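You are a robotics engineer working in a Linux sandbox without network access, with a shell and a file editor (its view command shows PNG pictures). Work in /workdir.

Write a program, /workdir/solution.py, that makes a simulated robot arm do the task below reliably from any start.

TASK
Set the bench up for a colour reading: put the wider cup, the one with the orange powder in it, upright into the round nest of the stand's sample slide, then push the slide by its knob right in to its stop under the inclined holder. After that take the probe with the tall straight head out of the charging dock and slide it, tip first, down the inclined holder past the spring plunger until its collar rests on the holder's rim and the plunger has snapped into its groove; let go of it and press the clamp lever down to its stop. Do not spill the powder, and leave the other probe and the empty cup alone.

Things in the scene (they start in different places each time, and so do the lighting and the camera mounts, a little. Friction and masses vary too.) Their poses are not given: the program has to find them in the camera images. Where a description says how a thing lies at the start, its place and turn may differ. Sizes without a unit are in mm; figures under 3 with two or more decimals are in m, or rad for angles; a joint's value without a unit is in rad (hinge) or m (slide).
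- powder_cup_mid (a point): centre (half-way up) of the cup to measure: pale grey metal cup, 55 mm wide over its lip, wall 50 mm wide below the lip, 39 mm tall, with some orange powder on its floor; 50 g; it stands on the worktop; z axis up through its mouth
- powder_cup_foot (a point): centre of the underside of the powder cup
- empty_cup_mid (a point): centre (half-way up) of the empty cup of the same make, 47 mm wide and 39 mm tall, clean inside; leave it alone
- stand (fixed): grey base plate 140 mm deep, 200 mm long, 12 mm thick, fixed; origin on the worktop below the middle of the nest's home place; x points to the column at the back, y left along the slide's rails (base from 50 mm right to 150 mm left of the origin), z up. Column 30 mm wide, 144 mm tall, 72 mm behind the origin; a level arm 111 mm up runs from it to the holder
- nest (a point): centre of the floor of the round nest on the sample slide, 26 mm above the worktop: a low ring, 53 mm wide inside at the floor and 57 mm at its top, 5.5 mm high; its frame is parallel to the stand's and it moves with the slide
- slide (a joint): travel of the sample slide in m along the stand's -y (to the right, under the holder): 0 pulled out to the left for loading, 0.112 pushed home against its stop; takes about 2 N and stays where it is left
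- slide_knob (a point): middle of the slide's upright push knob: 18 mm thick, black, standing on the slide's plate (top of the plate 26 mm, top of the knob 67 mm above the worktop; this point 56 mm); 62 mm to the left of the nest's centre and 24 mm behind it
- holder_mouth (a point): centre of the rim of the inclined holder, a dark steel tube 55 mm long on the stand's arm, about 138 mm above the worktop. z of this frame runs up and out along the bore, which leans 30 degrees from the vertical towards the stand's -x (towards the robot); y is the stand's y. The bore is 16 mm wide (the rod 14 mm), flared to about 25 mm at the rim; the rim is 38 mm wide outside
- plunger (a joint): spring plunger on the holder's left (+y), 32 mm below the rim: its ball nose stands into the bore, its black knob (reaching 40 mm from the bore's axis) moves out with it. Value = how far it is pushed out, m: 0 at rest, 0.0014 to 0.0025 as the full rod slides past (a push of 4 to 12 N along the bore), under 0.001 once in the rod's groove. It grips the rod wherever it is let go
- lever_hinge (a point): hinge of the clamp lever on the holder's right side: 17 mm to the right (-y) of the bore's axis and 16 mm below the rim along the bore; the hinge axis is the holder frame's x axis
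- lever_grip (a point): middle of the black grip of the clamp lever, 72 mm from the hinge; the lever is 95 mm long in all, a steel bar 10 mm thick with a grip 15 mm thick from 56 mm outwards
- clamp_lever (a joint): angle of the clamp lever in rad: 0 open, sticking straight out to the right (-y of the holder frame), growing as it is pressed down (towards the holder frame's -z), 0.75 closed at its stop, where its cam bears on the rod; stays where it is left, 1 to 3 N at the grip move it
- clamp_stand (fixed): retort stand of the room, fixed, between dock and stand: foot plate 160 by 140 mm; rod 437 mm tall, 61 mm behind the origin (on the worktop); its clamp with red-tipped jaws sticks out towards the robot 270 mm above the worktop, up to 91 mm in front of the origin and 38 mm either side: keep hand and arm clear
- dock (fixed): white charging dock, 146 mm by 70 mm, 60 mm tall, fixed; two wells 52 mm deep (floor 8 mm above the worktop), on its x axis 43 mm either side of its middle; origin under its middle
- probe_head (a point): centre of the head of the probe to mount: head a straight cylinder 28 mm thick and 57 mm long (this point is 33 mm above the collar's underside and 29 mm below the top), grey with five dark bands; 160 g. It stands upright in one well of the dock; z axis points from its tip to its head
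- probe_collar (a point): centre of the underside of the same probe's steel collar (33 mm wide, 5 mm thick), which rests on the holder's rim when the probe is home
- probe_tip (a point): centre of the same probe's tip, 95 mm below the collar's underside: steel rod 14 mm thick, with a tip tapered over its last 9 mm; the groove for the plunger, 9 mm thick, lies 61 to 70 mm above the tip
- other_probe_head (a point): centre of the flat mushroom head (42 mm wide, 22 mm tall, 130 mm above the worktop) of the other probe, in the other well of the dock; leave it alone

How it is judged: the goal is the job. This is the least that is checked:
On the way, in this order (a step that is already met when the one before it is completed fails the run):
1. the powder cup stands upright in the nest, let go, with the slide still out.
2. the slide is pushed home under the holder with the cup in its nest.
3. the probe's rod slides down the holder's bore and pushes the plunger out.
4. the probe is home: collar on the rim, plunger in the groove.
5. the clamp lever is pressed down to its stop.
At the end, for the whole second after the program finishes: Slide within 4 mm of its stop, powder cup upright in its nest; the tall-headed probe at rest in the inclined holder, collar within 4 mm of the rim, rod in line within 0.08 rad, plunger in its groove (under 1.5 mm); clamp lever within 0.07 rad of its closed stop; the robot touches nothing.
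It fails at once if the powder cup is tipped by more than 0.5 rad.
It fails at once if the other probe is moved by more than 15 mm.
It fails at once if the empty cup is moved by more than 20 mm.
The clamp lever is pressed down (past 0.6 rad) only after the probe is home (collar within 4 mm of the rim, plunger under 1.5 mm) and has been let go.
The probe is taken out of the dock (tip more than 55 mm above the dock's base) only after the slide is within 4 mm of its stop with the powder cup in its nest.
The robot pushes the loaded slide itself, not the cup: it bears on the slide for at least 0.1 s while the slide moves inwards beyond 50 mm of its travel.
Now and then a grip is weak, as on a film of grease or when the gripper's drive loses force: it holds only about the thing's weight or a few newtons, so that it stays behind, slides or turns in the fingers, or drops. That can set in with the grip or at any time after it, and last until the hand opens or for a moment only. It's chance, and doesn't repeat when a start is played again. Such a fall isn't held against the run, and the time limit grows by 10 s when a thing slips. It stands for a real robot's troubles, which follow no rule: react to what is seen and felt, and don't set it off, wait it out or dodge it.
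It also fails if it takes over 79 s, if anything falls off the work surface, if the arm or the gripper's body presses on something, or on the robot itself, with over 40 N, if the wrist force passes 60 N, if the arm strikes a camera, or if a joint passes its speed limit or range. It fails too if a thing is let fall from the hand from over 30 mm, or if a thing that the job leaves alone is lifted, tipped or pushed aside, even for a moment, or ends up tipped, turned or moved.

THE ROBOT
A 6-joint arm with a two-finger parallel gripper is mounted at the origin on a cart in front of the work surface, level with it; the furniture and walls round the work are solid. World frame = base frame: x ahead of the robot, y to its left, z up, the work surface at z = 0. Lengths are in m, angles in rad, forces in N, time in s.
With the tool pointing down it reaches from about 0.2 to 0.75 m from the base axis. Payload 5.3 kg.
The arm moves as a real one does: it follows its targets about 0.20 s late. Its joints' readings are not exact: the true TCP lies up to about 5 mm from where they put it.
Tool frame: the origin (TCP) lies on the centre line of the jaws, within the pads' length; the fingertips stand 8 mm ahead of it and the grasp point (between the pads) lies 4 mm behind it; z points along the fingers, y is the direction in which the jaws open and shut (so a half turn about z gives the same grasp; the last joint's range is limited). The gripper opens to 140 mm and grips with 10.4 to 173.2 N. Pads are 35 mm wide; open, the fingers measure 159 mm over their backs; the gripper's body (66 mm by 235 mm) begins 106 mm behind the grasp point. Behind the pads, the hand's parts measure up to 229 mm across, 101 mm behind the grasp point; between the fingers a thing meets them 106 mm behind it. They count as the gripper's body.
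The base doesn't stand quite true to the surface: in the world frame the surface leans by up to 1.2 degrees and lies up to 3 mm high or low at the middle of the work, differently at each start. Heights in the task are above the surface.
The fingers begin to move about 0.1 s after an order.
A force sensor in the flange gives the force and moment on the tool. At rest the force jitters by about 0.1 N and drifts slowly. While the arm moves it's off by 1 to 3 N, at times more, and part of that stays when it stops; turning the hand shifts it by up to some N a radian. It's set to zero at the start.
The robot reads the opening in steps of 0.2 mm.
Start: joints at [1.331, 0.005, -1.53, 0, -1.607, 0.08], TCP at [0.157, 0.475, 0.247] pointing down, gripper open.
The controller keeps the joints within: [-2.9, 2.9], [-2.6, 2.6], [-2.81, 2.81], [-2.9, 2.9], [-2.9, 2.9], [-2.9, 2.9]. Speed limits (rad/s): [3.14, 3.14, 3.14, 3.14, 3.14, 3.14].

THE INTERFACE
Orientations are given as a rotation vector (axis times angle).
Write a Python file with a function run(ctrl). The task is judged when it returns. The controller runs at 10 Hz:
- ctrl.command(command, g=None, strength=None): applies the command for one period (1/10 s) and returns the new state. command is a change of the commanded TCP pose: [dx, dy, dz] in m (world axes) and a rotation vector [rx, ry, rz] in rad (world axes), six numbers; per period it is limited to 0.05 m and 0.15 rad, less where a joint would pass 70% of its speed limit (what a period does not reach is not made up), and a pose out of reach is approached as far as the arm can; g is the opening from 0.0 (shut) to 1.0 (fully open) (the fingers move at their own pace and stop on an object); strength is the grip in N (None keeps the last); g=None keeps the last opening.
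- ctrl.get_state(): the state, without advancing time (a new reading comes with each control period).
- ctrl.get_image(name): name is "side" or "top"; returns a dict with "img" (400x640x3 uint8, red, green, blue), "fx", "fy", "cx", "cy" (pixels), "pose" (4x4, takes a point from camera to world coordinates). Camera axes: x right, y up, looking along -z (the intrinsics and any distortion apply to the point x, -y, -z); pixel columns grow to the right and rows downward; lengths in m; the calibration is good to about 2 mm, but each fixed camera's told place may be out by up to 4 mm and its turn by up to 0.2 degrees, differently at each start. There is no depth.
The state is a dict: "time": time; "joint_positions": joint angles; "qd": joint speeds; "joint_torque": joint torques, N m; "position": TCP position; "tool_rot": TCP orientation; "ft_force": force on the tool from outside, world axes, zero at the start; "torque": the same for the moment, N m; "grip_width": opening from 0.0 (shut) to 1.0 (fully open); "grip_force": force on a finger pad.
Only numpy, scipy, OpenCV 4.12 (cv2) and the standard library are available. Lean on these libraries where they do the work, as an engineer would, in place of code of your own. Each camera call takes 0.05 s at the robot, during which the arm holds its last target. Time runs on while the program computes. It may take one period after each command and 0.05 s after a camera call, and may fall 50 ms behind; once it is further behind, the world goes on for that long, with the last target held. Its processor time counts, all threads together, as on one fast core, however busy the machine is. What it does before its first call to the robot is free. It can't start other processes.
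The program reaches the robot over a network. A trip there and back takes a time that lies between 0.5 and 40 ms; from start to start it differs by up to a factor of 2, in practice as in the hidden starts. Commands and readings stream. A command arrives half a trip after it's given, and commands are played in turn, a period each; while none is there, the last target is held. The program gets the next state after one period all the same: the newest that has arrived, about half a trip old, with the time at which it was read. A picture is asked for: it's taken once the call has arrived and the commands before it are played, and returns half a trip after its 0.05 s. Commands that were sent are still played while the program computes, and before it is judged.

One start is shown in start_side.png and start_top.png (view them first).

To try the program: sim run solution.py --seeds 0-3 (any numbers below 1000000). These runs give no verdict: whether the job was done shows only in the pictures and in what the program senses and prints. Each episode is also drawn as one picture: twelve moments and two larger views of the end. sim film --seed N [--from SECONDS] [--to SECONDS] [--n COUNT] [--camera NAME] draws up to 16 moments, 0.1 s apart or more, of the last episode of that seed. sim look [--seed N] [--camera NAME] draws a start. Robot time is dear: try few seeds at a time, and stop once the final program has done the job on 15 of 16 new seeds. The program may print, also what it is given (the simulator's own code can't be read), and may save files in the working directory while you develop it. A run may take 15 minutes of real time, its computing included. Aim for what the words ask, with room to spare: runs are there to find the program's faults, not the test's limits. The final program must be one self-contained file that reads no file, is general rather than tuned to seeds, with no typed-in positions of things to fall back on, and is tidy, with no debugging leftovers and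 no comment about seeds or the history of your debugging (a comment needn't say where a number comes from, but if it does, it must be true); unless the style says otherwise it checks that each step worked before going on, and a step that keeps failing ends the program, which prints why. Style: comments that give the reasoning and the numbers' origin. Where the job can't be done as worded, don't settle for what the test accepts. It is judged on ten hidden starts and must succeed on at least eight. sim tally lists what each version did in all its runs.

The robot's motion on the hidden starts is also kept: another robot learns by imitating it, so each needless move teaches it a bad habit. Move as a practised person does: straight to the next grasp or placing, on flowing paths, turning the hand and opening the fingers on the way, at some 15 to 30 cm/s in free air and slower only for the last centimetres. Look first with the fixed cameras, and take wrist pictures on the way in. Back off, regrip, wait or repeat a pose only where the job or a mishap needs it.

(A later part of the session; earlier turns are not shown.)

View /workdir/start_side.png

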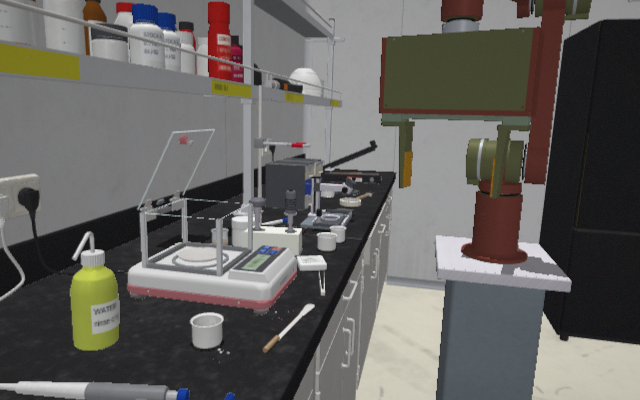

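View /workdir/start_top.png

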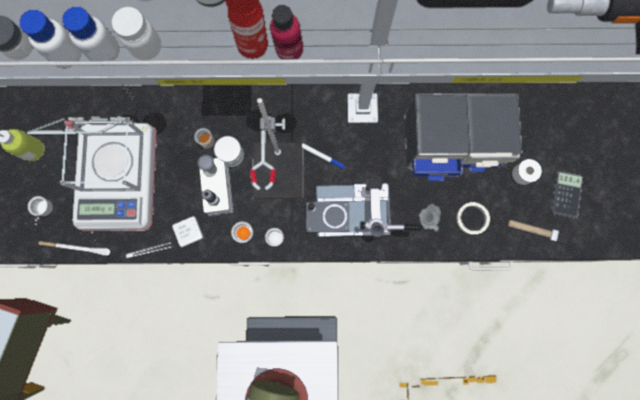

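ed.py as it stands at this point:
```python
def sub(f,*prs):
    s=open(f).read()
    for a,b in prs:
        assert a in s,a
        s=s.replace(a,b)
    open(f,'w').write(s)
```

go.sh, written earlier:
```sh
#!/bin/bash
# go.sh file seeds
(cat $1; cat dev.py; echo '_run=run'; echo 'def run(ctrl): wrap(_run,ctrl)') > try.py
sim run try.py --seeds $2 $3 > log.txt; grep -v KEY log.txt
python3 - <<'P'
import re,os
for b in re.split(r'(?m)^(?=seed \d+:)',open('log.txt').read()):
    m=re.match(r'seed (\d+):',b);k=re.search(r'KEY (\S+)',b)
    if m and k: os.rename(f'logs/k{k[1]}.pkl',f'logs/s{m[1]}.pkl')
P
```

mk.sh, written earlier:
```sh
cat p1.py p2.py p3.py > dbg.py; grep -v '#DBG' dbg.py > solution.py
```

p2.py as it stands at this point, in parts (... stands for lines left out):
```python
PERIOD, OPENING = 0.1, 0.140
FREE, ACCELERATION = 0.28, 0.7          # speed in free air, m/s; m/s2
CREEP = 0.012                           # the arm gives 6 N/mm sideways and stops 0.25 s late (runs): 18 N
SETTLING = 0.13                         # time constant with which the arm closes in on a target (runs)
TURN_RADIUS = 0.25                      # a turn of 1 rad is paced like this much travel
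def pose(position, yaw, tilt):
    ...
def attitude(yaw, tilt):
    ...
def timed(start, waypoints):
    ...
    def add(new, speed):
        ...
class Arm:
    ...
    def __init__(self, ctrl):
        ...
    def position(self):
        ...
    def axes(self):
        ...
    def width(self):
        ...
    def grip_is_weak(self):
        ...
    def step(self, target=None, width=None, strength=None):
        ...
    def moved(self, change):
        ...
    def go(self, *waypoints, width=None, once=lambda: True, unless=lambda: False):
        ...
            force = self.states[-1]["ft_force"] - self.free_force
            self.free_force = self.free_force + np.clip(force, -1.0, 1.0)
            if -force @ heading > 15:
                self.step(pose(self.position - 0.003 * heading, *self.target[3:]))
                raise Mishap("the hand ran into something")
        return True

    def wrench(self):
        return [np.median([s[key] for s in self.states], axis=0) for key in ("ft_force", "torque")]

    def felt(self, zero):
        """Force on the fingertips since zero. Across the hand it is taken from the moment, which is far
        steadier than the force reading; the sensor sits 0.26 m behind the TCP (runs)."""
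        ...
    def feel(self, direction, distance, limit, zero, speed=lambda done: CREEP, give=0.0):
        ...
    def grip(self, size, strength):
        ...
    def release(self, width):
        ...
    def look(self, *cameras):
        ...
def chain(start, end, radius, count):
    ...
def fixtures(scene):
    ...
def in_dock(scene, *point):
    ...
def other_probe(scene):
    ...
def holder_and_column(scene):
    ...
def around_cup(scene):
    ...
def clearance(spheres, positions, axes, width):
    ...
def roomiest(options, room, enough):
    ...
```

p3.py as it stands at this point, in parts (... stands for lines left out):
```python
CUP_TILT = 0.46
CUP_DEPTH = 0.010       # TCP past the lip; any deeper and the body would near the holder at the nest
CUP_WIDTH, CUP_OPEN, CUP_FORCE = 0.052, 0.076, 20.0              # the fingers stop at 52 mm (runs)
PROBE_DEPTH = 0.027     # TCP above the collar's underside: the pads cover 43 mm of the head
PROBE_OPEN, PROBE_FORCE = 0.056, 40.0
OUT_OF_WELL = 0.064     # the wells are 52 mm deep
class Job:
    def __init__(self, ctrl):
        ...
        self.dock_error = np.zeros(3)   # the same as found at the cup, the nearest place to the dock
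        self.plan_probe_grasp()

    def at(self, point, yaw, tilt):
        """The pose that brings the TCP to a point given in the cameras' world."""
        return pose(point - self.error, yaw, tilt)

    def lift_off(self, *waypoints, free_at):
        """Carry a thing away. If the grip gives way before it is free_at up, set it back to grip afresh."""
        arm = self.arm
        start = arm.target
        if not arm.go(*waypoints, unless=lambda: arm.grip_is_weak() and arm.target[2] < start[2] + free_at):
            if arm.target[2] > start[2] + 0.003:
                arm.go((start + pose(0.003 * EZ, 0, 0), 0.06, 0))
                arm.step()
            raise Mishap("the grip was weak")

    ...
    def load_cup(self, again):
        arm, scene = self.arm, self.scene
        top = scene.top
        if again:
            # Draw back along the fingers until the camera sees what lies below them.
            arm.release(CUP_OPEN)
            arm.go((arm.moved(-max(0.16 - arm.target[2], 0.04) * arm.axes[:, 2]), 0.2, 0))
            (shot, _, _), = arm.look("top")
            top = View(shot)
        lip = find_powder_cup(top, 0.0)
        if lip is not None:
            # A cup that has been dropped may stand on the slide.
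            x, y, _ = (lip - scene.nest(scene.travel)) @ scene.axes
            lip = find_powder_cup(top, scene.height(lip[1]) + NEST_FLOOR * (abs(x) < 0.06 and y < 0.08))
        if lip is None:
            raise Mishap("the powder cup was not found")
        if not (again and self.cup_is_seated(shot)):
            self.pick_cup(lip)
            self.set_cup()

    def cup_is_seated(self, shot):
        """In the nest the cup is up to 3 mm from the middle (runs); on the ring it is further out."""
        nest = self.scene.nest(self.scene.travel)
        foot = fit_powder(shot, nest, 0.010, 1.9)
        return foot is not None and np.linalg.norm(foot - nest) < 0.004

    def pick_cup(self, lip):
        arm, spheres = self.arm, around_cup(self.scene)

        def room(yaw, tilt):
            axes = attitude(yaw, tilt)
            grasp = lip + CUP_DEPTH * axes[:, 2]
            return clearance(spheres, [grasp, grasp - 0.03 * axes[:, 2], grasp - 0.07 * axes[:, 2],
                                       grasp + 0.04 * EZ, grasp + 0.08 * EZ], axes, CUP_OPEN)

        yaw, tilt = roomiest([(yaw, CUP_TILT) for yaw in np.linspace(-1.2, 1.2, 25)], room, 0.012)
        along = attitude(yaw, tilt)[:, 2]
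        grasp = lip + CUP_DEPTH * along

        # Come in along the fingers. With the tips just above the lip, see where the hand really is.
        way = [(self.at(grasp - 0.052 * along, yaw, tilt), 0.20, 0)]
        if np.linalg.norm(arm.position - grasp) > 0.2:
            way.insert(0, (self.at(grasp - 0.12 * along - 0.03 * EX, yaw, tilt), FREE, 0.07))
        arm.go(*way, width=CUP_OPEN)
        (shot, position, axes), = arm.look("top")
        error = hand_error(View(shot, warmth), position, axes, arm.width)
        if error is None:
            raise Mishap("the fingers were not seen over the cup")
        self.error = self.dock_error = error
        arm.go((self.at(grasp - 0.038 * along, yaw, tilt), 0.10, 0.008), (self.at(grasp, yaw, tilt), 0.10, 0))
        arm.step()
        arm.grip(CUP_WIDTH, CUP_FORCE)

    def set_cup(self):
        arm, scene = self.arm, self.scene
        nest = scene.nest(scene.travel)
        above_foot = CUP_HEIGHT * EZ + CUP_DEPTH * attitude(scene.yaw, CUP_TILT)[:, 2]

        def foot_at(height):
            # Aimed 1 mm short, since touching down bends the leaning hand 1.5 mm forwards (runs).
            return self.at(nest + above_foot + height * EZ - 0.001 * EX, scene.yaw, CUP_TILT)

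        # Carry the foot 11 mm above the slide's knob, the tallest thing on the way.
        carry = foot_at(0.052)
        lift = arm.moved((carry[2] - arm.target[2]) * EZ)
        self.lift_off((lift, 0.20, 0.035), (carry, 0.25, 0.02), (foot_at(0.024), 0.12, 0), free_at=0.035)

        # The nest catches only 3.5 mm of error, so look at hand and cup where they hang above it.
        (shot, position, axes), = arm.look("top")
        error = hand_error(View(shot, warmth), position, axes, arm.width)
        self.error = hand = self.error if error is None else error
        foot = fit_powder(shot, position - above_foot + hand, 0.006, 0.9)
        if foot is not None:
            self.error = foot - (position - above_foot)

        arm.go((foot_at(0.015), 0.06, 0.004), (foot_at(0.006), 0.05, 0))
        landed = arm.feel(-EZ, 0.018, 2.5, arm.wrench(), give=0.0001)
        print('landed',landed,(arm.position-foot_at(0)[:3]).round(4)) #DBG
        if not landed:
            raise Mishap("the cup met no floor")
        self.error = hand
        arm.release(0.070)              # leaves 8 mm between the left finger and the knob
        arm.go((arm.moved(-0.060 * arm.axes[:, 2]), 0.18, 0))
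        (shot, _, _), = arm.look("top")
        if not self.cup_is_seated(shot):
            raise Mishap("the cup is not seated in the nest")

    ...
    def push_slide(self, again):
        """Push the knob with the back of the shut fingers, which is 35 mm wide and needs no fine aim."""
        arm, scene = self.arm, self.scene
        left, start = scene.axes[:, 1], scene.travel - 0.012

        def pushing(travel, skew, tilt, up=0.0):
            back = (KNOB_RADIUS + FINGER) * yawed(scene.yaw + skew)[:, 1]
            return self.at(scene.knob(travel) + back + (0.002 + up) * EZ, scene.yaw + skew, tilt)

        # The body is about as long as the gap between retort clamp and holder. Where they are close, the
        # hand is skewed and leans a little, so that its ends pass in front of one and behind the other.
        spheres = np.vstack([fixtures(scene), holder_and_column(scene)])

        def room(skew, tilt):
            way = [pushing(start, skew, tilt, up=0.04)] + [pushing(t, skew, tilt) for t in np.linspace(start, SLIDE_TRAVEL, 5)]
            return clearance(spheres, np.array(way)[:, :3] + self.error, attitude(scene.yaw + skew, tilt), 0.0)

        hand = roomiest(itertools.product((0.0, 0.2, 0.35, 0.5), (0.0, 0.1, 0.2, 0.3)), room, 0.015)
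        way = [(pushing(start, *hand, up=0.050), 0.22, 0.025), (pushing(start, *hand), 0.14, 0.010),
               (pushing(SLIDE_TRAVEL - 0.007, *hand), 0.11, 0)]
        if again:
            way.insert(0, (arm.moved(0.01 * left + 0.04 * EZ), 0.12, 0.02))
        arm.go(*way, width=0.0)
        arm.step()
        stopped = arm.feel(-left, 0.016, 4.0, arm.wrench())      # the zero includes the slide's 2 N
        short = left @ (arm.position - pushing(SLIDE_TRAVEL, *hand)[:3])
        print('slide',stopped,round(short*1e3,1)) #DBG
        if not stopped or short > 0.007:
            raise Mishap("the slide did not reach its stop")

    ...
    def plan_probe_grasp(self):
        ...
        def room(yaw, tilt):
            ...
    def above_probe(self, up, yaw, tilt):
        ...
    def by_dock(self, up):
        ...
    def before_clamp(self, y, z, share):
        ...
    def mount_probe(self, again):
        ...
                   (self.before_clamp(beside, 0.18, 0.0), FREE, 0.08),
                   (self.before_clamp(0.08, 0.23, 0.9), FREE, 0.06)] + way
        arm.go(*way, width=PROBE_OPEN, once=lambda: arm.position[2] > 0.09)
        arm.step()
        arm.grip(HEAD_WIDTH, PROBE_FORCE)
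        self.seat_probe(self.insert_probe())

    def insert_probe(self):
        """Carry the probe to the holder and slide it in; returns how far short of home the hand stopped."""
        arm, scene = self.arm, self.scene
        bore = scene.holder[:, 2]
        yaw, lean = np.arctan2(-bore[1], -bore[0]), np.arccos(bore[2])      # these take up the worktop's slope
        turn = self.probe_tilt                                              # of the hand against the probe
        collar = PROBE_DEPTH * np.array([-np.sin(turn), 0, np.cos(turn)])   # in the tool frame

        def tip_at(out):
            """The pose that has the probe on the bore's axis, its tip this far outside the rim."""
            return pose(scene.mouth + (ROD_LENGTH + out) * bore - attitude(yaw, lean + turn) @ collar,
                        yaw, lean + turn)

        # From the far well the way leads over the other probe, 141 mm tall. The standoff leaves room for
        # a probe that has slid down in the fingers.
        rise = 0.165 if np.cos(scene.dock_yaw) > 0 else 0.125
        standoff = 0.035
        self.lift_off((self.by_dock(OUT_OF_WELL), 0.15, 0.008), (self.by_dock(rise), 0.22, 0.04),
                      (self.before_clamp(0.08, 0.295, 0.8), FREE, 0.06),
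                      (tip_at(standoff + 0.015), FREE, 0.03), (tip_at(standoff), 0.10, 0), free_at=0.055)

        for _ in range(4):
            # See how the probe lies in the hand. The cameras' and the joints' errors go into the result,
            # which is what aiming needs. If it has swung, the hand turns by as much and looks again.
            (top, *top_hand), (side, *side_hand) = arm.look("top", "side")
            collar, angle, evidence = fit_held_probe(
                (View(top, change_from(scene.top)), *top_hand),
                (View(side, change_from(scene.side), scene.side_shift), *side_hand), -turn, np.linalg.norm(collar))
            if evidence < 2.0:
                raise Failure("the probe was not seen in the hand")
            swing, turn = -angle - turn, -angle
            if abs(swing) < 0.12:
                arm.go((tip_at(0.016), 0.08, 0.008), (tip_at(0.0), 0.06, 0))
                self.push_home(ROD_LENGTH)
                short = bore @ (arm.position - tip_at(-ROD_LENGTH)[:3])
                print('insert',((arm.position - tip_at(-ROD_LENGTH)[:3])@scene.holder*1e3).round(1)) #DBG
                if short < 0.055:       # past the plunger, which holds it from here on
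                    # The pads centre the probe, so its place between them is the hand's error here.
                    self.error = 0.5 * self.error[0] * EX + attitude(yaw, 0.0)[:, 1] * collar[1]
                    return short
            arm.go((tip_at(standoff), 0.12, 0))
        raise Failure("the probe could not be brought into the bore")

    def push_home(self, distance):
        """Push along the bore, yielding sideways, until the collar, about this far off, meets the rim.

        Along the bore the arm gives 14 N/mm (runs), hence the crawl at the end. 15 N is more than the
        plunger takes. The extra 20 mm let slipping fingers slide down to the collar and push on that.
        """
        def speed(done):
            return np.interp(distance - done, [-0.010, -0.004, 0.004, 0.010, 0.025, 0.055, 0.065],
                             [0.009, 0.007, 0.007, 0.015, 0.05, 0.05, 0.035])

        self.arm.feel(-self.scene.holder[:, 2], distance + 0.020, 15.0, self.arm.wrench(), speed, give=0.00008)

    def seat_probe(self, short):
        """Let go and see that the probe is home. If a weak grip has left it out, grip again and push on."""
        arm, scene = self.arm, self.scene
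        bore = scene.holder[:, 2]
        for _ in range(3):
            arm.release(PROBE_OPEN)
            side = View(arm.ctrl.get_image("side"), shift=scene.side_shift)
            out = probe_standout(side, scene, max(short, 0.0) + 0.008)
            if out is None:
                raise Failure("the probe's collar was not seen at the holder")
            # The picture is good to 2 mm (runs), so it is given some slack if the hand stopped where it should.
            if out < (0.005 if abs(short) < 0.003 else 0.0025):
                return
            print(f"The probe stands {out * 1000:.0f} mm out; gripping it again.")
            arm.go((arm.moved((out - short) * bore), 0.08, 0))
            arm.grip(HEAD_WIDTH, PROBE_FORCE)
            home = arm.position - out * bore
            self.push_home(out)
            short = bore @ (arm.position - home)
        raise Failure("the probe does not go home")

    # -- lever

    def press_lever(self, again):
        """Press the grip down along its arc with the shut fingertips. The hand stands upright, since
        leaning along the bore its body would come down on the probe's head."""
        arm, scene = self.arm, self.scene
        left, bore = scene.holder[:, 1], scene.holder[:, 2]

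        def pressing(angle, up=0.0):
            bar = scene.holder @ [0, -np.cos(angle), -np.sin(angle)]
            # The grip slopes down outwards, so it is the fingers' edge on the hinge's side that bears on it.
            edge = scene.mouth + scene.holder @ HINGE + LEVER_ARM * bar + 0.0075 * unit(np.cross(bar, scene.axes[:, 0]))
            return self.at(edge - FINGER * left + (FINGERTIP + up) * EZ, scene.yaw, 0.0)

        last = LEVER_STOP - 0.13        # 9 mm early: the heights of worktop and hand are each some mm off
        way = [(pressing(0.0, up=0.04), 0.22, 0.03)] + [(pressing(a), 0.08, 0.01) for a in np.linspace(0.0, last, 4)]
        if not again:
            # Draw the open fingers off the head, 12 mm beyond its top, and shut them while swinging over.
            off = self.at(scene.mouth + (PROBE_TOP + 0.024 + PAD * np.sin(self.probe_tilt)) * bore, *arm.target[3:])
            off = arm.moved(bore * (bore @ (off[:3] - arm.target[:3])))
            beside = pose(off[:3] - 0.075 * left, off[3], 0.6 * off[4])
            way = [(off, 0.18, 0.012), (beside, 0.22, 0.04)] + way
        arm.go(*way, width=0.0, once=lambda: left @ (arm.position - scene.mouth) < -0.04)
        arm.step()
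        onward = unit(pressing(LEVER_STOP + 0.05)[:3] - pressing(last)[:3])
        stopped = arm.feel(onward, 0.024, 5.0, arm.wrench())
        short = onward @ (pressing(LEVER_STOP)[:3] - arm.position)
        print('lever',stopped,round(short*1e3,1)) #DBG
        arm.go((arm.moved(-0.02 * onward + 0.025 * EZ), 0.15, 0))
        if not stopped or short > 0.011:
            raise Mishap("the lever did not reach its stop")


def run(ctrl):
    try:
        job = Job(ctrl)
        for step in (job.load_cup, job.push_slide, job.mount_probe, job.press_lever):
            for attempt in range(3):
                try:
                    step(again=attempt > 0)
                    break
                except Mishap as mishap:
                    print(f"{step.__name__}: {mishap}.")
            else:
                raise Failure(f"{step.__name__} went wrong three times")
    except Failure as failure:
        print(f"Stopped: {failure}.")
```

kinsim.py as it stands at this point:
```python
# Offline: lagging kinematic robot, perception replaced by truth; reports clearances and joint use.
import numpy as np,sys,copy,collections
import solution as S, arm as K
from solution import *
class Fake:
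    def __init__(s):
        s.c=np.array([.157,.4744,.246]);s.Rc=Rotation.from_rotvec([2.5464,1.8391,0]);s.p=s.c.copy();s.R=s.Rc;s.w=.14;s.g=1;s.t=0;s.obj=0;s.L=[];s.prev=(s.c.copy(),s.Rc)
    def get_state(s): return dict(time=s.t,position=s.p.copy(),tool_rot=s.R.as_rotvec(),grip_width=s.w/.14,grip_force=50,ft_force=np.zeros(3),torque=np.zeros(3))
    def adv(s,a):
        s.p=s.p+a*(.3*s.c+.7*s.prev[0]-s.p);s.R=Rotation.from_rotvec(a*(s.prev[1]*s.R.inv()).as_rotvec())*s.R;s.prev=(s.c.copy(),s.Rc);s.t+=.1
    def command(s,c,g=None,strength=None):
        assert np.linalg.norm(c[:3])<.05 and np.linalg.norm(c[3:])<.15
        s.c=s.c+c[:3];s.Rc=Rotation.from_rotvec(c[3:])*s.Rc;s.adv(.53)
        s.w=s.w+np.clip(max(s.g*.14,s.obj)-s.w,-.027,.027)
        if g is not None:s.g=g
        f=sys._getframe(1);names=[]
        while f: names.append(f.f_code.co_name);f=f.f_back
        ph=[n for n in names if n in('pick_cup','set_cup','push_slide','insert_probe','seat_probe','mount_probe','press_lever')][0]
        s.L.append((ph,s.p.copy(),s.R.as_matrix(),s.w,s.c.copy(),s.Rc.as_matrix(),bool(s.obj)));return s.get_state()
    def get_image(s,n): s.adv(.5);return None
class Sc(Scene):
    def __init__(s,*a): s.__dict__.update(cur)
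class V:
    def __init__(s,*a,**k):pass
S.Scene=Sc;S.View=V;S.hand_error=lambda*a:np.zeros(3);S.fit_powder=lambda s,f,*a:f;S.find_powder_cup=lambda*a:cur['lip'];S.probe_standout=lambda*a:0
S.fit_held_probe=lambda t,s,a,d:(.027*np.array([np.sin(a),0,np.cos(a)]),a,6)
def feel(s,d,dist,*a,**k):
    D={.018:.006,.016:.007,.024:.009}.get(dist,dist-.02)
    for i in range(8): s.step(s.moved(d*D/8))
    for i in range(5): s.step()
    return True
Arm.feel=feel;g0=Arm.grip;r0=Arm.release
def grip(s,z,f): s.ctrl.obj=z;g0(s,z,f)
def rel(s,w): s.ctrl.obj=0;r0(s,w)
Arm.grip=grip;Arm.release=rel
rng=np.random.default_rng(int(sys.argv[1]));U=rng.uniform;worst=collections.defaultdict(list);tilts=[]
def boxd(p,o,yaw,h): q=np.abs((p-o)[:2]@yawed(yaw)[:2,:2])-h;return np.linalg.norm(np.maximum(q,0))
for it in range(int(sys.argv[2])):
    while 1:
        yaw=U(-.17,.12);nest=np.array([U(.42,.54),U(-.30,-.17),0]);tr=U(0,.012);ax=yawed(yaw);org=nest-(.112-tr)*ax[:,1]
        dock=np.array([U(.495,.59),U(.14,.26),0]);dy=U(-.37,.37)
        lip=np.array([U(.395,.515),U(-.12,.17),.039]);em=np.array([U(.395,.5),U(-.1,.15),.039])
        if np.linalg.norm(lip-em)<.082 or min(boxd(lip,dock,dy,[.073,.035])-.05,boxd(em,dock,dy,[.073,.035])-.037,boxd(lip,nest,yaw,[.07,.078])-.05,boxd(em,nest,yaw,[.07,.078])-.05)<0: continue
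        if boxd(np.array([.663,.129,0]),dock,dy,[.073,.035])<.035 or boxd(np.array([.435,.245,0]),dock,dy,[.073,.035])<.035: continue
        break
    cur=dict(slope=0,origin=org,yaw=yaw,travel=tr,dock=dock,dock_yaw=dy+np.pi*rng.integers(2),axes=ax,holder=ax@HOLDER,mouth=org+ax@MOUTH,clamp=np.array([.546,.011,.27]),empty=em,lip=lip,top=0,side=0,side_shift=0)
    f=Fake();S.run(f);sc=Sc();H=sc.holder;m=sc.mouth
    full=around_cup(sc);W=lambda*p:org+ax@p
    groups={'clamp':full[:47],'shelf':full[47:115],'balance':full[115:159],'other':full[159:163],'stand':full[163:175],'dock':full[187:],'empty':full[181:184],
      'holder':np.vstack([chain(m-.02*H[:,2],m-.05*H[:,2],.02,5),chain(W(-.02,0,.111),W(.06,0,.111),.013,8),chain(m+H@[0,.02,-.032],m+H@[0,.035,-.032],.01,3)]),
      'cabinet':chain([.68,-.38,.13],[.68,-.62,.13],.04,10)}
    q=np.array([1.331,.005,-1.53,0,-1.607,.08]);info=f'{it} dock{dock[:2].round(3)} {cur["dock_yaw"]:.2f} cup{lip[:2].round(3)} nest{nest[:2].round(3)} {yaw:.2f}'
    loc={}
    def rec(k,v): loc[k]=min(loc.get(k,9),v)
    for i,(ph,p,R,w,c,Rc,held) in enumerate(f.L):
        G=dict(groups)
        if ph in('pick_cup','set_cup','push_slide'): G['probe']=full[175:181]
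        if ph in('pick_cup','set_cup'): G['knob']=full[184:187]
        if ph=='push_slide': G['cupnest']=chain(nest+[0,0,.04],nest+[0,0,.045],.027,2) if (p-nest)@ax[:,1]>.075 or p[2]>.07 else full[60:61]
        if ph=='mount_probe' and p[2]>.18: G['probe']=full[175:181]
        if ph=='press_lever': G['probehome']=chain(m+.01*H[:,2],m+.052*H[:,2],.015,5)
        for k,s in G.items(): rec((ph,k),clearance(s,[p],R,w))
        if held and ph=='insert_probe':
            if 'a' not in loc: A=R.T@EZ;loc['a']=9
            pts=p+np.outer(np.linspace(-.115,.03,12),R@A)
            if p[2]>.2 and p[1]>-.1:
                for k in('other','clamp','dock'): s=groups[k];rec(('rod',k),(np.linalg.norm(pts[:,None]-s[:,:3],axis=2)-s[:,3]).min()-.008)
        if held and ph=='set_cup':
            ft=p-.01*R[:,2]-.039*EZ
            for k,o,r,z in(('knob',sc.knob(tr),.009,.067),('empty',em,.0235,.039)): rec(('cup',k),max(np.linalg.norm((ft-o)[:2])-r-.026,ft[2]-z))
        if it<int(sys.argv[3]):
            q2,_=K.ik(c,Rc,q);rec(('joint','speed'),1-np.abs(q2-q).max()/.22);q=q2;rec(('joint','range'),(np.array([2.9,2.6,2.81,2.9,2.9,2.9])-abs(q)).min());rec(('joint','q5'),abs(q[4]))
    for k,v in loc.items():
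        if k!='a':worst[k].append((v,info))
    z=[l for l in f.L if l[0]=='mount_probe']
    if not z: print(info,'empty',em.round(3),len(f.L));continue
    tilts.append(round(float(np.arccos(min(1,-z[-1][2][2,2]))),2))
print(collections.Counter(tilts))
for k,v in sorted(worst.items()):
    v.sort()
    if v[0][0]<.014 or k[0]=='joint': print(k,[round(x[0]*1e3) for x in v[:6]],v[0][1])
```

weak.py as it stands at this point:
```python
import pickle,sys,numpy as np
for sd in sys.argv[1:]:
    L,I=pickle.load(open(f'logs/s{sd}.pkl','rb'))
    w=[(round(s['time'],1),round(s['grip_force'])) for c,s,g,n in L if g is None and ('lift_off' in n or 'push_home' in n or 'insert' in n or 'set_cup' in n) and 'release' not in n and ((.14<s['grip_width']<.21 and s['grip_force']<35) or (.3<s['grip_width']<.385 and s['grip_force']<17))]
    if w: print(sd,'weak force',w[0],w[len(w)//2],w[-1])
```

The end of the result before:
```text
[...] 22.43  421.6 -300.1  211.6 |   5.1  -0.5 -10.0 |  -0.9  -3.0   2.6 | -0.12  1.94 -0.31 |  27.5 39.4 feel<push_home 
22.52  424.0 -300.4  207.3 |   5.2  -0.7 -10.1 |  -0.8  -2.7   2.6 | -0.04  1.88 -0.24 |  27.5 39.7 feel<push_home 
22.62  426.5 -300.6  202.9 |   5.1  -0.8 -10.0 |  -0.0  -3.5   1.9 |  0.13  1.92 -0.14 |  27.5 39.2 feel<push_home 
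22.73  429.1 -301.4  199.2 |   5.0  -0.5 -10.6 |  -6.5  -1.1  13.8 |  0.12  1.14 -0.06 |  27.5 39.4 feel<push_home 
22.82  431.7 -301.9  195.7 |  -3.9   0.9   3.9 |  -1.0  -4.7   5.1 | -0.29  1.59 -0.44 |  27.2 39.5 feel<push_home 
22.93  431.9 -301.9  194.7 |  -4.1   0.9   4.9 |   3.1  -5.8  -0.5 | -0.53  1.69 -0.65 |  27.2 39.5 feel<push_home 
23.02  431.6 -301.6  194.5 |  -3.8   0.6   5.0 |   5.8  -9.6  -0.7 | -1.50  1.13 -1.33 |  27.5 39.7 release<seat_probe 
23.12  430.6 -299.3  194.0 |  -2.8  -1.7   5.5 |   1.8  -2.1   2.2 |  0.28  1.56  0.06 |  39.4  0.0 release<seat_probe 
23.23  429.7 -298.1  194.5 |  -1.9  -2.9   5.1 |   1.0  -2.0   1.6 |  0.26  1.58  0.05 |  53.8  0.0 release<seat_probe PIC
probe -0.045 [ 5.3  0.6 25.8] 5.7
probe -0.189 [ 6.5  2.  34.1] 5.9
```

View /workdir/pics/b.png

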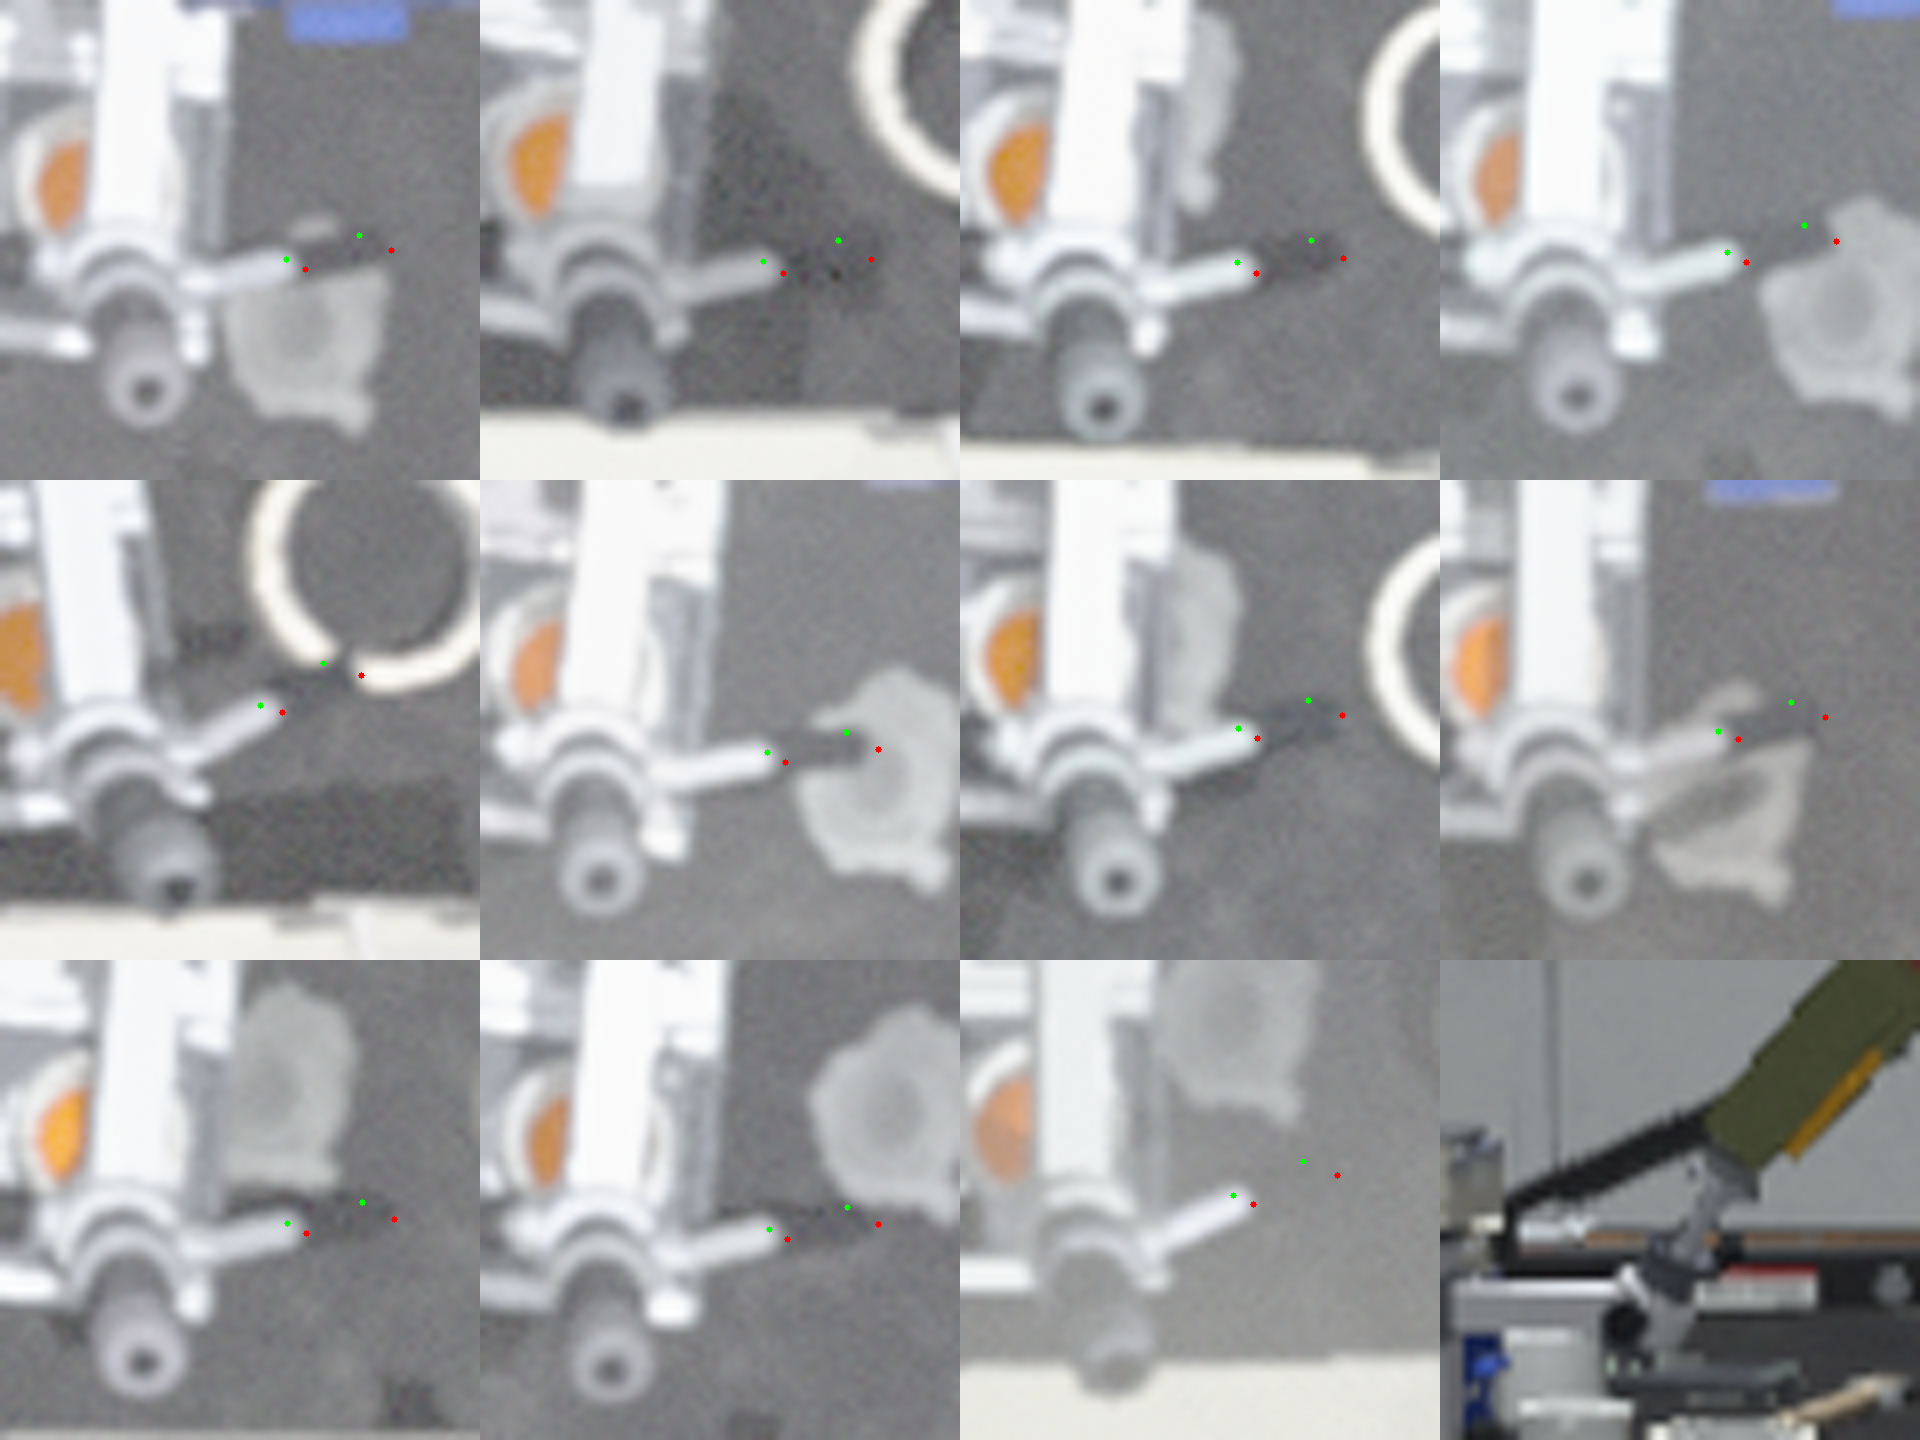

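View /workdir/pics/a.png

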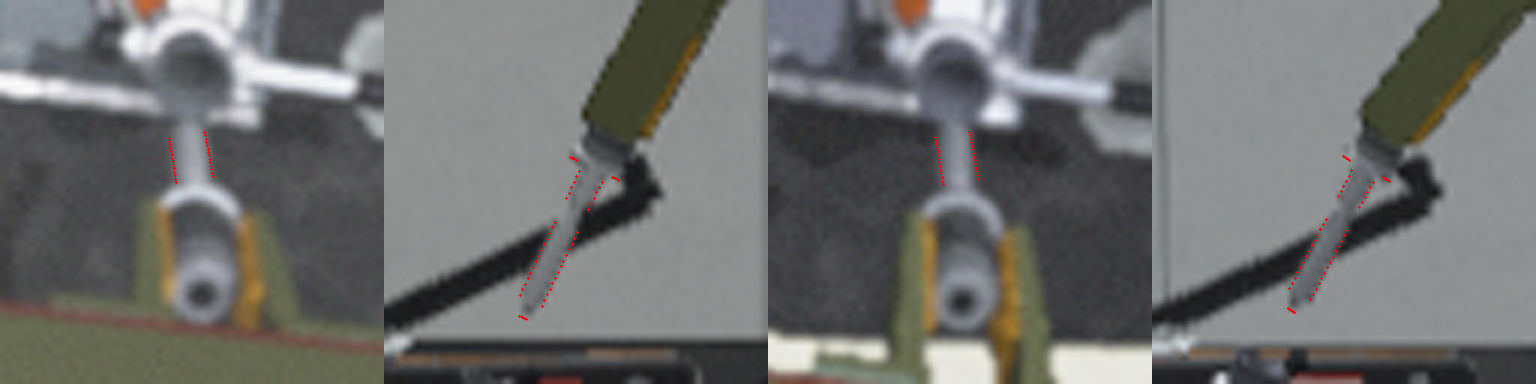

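```bash
cd /workdir; python3 - <<'E'
from ed import sub
s=open('p2.py').read()
a=s.index('    def feel(');b=s.index('    def grip(')
s=s[:a]+'''    def feel(self, direction, distance, limit, speed=lambda done: CREEP, give=0.0):
        """Advance until something pushes back, and stop pushing. False if nothing does within distance.

        limit (N) and speed are functions of the way done. With give, the hand also steps aside, every
        period, by that much per newton of sideways force.
        """
        zero = [np.median([s[key] for s in self.states], axis=0) for key in ("ft_force", "torque")]
        done = 0.0
        while done < distance:
            force = self.felt(*zero)
            against = -force @ direction
            if against > limit(done):
                self.step(self.moved(direction * (direction @ (self.position - self.target[:3]) - 0.001)))
                self.step()
                return True
            aside = force + against * direction
            aside *= give * max(0.0, 1 - 0.5 / (np.linalg.norm(aside) + 1e-9))      # under 0.5 N is noise
            advance = PERIOD * speed(done)
            self.step(self.moved(advance * direction + np.clip(aside, -0.001, 0.001)))
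            done += advance
        return False

'''+s[b:]
a=s.index('    def wrench(');b=s.index('    def feel(')
s=s[:a]+'''    def felt(self, force_zero, moment_zero):
        """Force on the fingertips. Across the hand it is taken from the moment, which is far steadier
        than the force reading; the sensor sits 0.26 m behind the TCP (runs)."""
        along, state = self.axes[:, 2], self.states[-1]
        return (along * (along @ (state["ft_force"] - force_zero))
                + np.cross(state["torque"] - moment_zero, along) / 0.26)

'''+s[b:]
open('p2.py','w').write(s)

s=open('p3.py').read()
a=s.index('    def lift_off');b=s.index('    # -- cup')
s=s[:a]+'''    def take(self, width, strength, *waypoints, free_at):
        """Grip a thing and carry it off. If the grip gives way before the thing is free_at up, it is set
        back and gripped afresh; after that the quickest way to put it down is to go on."""
        arm = self.arm
        start = arm.target
        for _ in range(3):
            arm.step()                  # the arm is still some mm behind its target
            arm.grip(width, strength)
            if arm.go(*waypoints, unless=lambda: arm.grip_is_weak() and arm.target[2] < start[2] + free_at):
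                return
            print("The grip is weak; gripping afresh.")
            if arm.target[2] > start[2]:
                arm.go((start, 0.06, 0))
                arm.step()
            arm.release(width + 0.020)
        raise Failure("the grip stays weak")

'''+s[b:]
a=s.index('    def insert_probe');b=s.index('    # -- lever')
s=s[:a]+'''    def insert_probe(self):
        """Carry the probe to the holder and slide it in; returns how far short of home the hand stopped."""
        arm, scene = self.arm, self.scene
        bore = scene.holder[:, 2]
        yaw, lean = np.arctan2(-bore[1], -bore[0]), np.arccos(bore[2])      # these take up the worktop's slope
        turn = self.probe_tilt                                              # of the hand against the probe
        collar = PROBE_DEPTH * np.array([-np.sin(turn), 0, np.cos(turn)])   # in the tool frame

        def tip_at(out, steeper=0.0):
            """The pose with the probe's tip on the bore's axis, this far outside the rim."""
            tip = collar + ROD_LENGTH * np.array([-np.sin(turn), 0, np.cos(turn)])
            tilt = lean + turn - steeper
            return pose(scene.mouth + out * bore - attitude(yaw, tilt) @ tip, yaw, tilt)

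        # From the far well the way leads over the other probe, 141 mm tall. The standoff leaves room for
        # a probe that has slid down in the fingers.
        rise = 0.165 if np.cos(scene.dock_yaw) > 0 else 0.125
        standoff = 0.035
        self.take(HEAD_WIDTH, PROBE_FORCE,
                  (self.by_dock(OUT_OF_WELL), 0.15, 0.008), (self.by_dock(rise), 0.22, 0.04),
                  (self.before_clamp(0.08, 0.295, 0.8), FREE, 0.06),
                  (tip_at(standoff + 0.015), FREE, 0.03), (tip_at(standoff), 0.10, 0), free_at=0.055)

        for _ in range(3):
            # See how the probe lies in the hand. The cameras' and the joints' errors go into the result,
            # which is just what aiming needs.
            (top, *top_hand), (side, *side_hand) = arm.look("top", "side")
            collar, angle, evidence = fit_held_probe(
                (View(top, change_from(scene.top)), *top_hand),
                (View(side, change_from(scene.side), scene.side_shift), *side_hand), -turn, np.linalg.norm(collar))
            if evidence < 2.0:
                raise Failure("the probe was not seen in the hand")
            swing, turn = -angle - turn, -angle
            if lean + turn > 1.2:       # the body would come down on the holder
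                raise Failure("the probe has swung too far in the fingers")

            if swing < 0.1:
                entered = 0.0
                arm.go((tip_at(0.016), 0.08, 0.008), (tip_at(0.0), 0.06, 0))
            else:
                # A probe that has swung down may swing again if the hand just leans further. So its tip
                # goes into the flare first, which holds it while the hand turns about it.
                print(f"The probe has swung by {swing:.2f} rad in the fingers.")
                entered = 0.008
                arm.go((tip_at(0.016, swing), 0.08, 0.008), (tip_at(-0.005, swing), 0.03, 0.003),
                       (tip_at(-0.007, swing / 2), 0.06, 0.01), (tip_at(-entered), 0.06, 0))
            short = self.push_home(ROD_LENGTH - entered, tip_at(-ROD_LENGTH)[:3])
            print('insert',((arm.position - tip_at(-ROD_LENGTH)[:3])@scene.holder*1e3).round(1)) #DBG
            if short < 0.055:           # past the plunger, which holds it from here on
                # The pads centre the probe, so its place between them is the hand's error here. Along x
                # the error was last seen at the cup, and is trusted by half.
                self.error = 0.5 * self.error[0] * EX + attitude(yaw, 0.0)[:, 1] * collar[1]
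                return short
            print("The probe has caught at the holder's mouth; looking again.")
            arm.go((tip_at(standoff), 0.10, 0))
        raise Failure("the probe could not be brought into the bore")

    def push_home(self, distance, home):
        """Push along the bore, yielding sideways, until the collar meets the rim, which is expected after
        distance, with the TCP at home. Returns how far short of that the TCP is.

        Along the bore the arm gives 14 N/mm (runs), hence the crawl at the end. There, 15 N is more than
        the plunger takes; on the way the rod jolts by up to 18 N (runs). Pushing 20 mm further lets
        slipping fingers slide down to the collar and bear on that.
        """
        def speed(done):
            return min(0.03 + done, np.interp(distance - done, [0.004, 0.010, 0.022], [0.007, 0.015, 0.045]))

        def limit(done):
            return 25.0 if 0.012 < distance - done < 0.060 else 15.0

        bore = self.scene.holder[:, 2]
        self.arm.feel(-bore, distance + 0.020, limit, speed, give=0.00008)
        return bore @ (self.arm.position - home)

    def seat_probe(self, short):
        """Let go and see that the probe is home. If it has been left standing out, grip again and push on."""
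        arm, scene = self.arm, self.scene
        bore = scene.holder[:, 2]
        for _ in range(3):
            arm.release(PROBE_OPEN)
            side = View(arm.ctrl.get_image("side"), shift=scene.side_shift)
            seen = probe_standout(side, scene, max(short, 0.0) + 0.008)
            out = max(short, 0.0) if seen is None else seen
            # Picture and hand are each good to about 2 mm (runs): either both say that the probe is about
            # home, or, as after a slip, the picture alone says so clearly.
            if (abs(short) < 0.004 and out < 0.005) or (seen is not None and seen < 0.0025):
                return
            print(f"The probe may stand {out * 1000:.0f} mm out; gripping it again.")
            arm.go((arm.moved((out - short) * bore), 0.08, 0))
            arm.step()
            arm.grip(HEAD_WIDTH, PROBE_FORCE)
            short = self.push_home(out, arm.position - out * bore)
        raise Failure("the probe does not go home")

'''+s[b:]
open('p3.py','w').write(s)
sub('p3.py',('''        arm.step()
        arm.grip(CUP_WIDTH, CUP_FORCE)
''',''),('''        arm.step()
        arm.grip(HEAD_WIDTH, PROBE_FORCE)
        self.seat''','''        self.seat'''),
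('self.lift_off((lift, 0.20, 0.035), (carry, 0.25, 0.02), (foot_at(0.024), 0.12, 0), free_at=0.035)','self.take(CUP_WIDTH, CUP_FORCE, (lift, 0.20, 0.035), (carry, 0.25, 0.02), (foot_at(0.024), 0.12, 0),\n                  free_at=0.035)'),
('self.pick_cup(lip)','self.reach_cup(lip)'),('def pick_cup','def reach_cup'),('self.set_cup()','self.move_cup()'),('def set_cup','def move_cup'),
('0.018, 2.5, arm.wrench(), give','0.018, lambda done: 2.5, give'),('0.016, 4.0, arm.wrench())      # the zero includes the slide\'s 2 N','0.016, lambda done: 4.0)      # on top of the slide\'s 2 N'),('0.024, 5.0, arm.wrench())','0.026, lambda done: 5.0)'),
('''        (shot, _, _), = arm.look("top")
        if not self.cup_is_seated(shot):''','''        if not self.cup_is_seated(arm.ctrl.get_image("top")):'''),
('''            (shot, _, _), = arm.look("top")
            top = View(shot)''','''            shot = arm.ctrl.get_image("top")
            top = View(shot)'''),
('LEVER_STOP - 0.13        # 9 mm early: the heights of worktop and hand are each some mm off','LEVER_STOP - 0.16        # 11 mm early: the stop has come up to 8 mm sooner than reckoned (runs)'),('short > 0.011','short > 0.012'),
('''                except Mishap as mishap:
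''','''                except Mishap as mishap:
                    if job.arm.holding:         # another try would begin by letting it fall
                        raise Failure(str(mishap)) from mishap
'''))
sub('kinsim.py',("'pick_cup'","'reach_cup'"),("'set_cup'","'move_cup'"),('.024:.009','.026:.011'))
sub('weak.py',("'lift_off'","'take'"),("'set_cup'","'move_cup'"))
sub('dev.py',('SHOW=True','SHOW=False'))
E
sh mk.sh
# fault injection, development only
cat dbg.py > inj_swing.py; cat >> inj_swing.py <<'E'
_p=Job.plan_probe_grasp
def _plan(s): _p(s);s.probe_tilt=.35
Job.plan_probe_grasp=_plan
_t=Job.take
def _take(s,w,f,*way,**k):
    return _t(s,w,f,*way,**k)
_i=Job.insert_probe
def _ins(s):
    s.probe_tilt_real=s.probe_tilt;bd=s.by_dock;poses={};
    s.by_dock=lambda up:s.at(s.above_probe(up,s.probe_yaw,.35),s.probe_yaw,.35)
    s.probe_tilt=0.;return _i(s)
Job.insert_probe=_ins
E
cat dbg.py > inj_drop.py; cat >> inj_drop.py <<'E'
_s=Arm.step;F={'cup':0,'lift':0,'bore':0}
def _step(s,target=None,width=None,strength=None):
    import sys
    who=sys._getframe(1).f_code.co_name
    if s.holding==CUP_WIDTH and s.position[2]>.09 and s.position[1]<-.03 and F['cup']<3:
        F['cup']+=1;width=.062 if F['cup']<3 else 0.
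    if s.holding==HEAD_WIDTH and who=='go' and F['lift']<7 and s.position[1]>.1:
        F['lift']+=1;width=.036 if F['lift']<7 else 0.;s.strength=0
    if s.holding==HEAD_WIDTH and who=='feel' and F['bore']<2:
        if s.position[2]<.205: F['bore']=2;width=.0305
    _s(s,target,width,strength)
Arm.step=_step
E
./go.sh inj_swing.py 7 | grep -v -e room -e printed; ./go.sh inj_drop.py 8 | grep -v -e room -e printed; ./go.sh dbg.py 21 | grep -v -e room -e printed
```

```text
seed 7: ran (32.4 s, 0.15 s of it while the program computed)
  peaks (forces smoothed over 0.04 s; joint_speed as a share of its limit): {'wrist_N': 21.49, 'joint_speed': 0.41}
    hand [0.6 1.6] 7.3
    hand [ 0.3 -1.1] 7.4
    powder [-0.2  0.5] 12.2
    landed True [ 0.0014 -0.0005 -0.0013]
    powder [ 0.9 -0.1] 11.6
    slide True 0.2
    probe -0.604 [ 2.3 -1.9 41.7] 2.5
    The probe has swung by 0.60 rad in the fingers.
    insert [  6.4  -0.1 -11.1]
    standout 7.0 1.5
    The probe may stand 0 mm out; gripping it again.
    mount_probe: the fingers closed to 0 mm, not to 28.
    Stopped: the probe has been dropped.
seed 7 drawn, picture: /workdir/pics/film_54_7.png
1 run
seed 8: ran (9.49 s, 0.12 s of it while the program computed)
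  peaks (forces smoothed over 0.04 s; joint_speed as a share of its limit): {'wrist_N': 5.04, 'joint_speed': 0.39}
    hand [-2.  2.] 7.1
    load_cup: it slipped out of the fingers.
    load_cup: the powder cup was not found.
    load_cup: the powder cup was not found.
    Stopped: load_cup went wrong three times.
seed 8 drawn, picture: /workdir/pics/film_55_8.png
1 run
seed 21: ran (30.39 s, 0.12 s of it while the program computed)
  peaks (forces smoothed over 0.04 s; joint_speed as a share of its limit): {'wrist_N': 18.9, 'joint_speed': 0.62}
    hand [2.1 4.2] 6.4
    hand [2.5 3.1] 6.8
    powder [-1.6 -0.4] 11.5
    landed True [ 0.0016 -0.0004  0.0001]
    powder [1.7 0.3] 11.6
    slide True 1.4
    probe -0.176 [ 5.5  3.  34.6] 5.8
    insert [ 0.7 -3.4 -1.1]
    standout 0.3 5.1
    lever True 7.5
seed 21 drawn, picture: /workdir/pics/film_56_21.png
1 run
```

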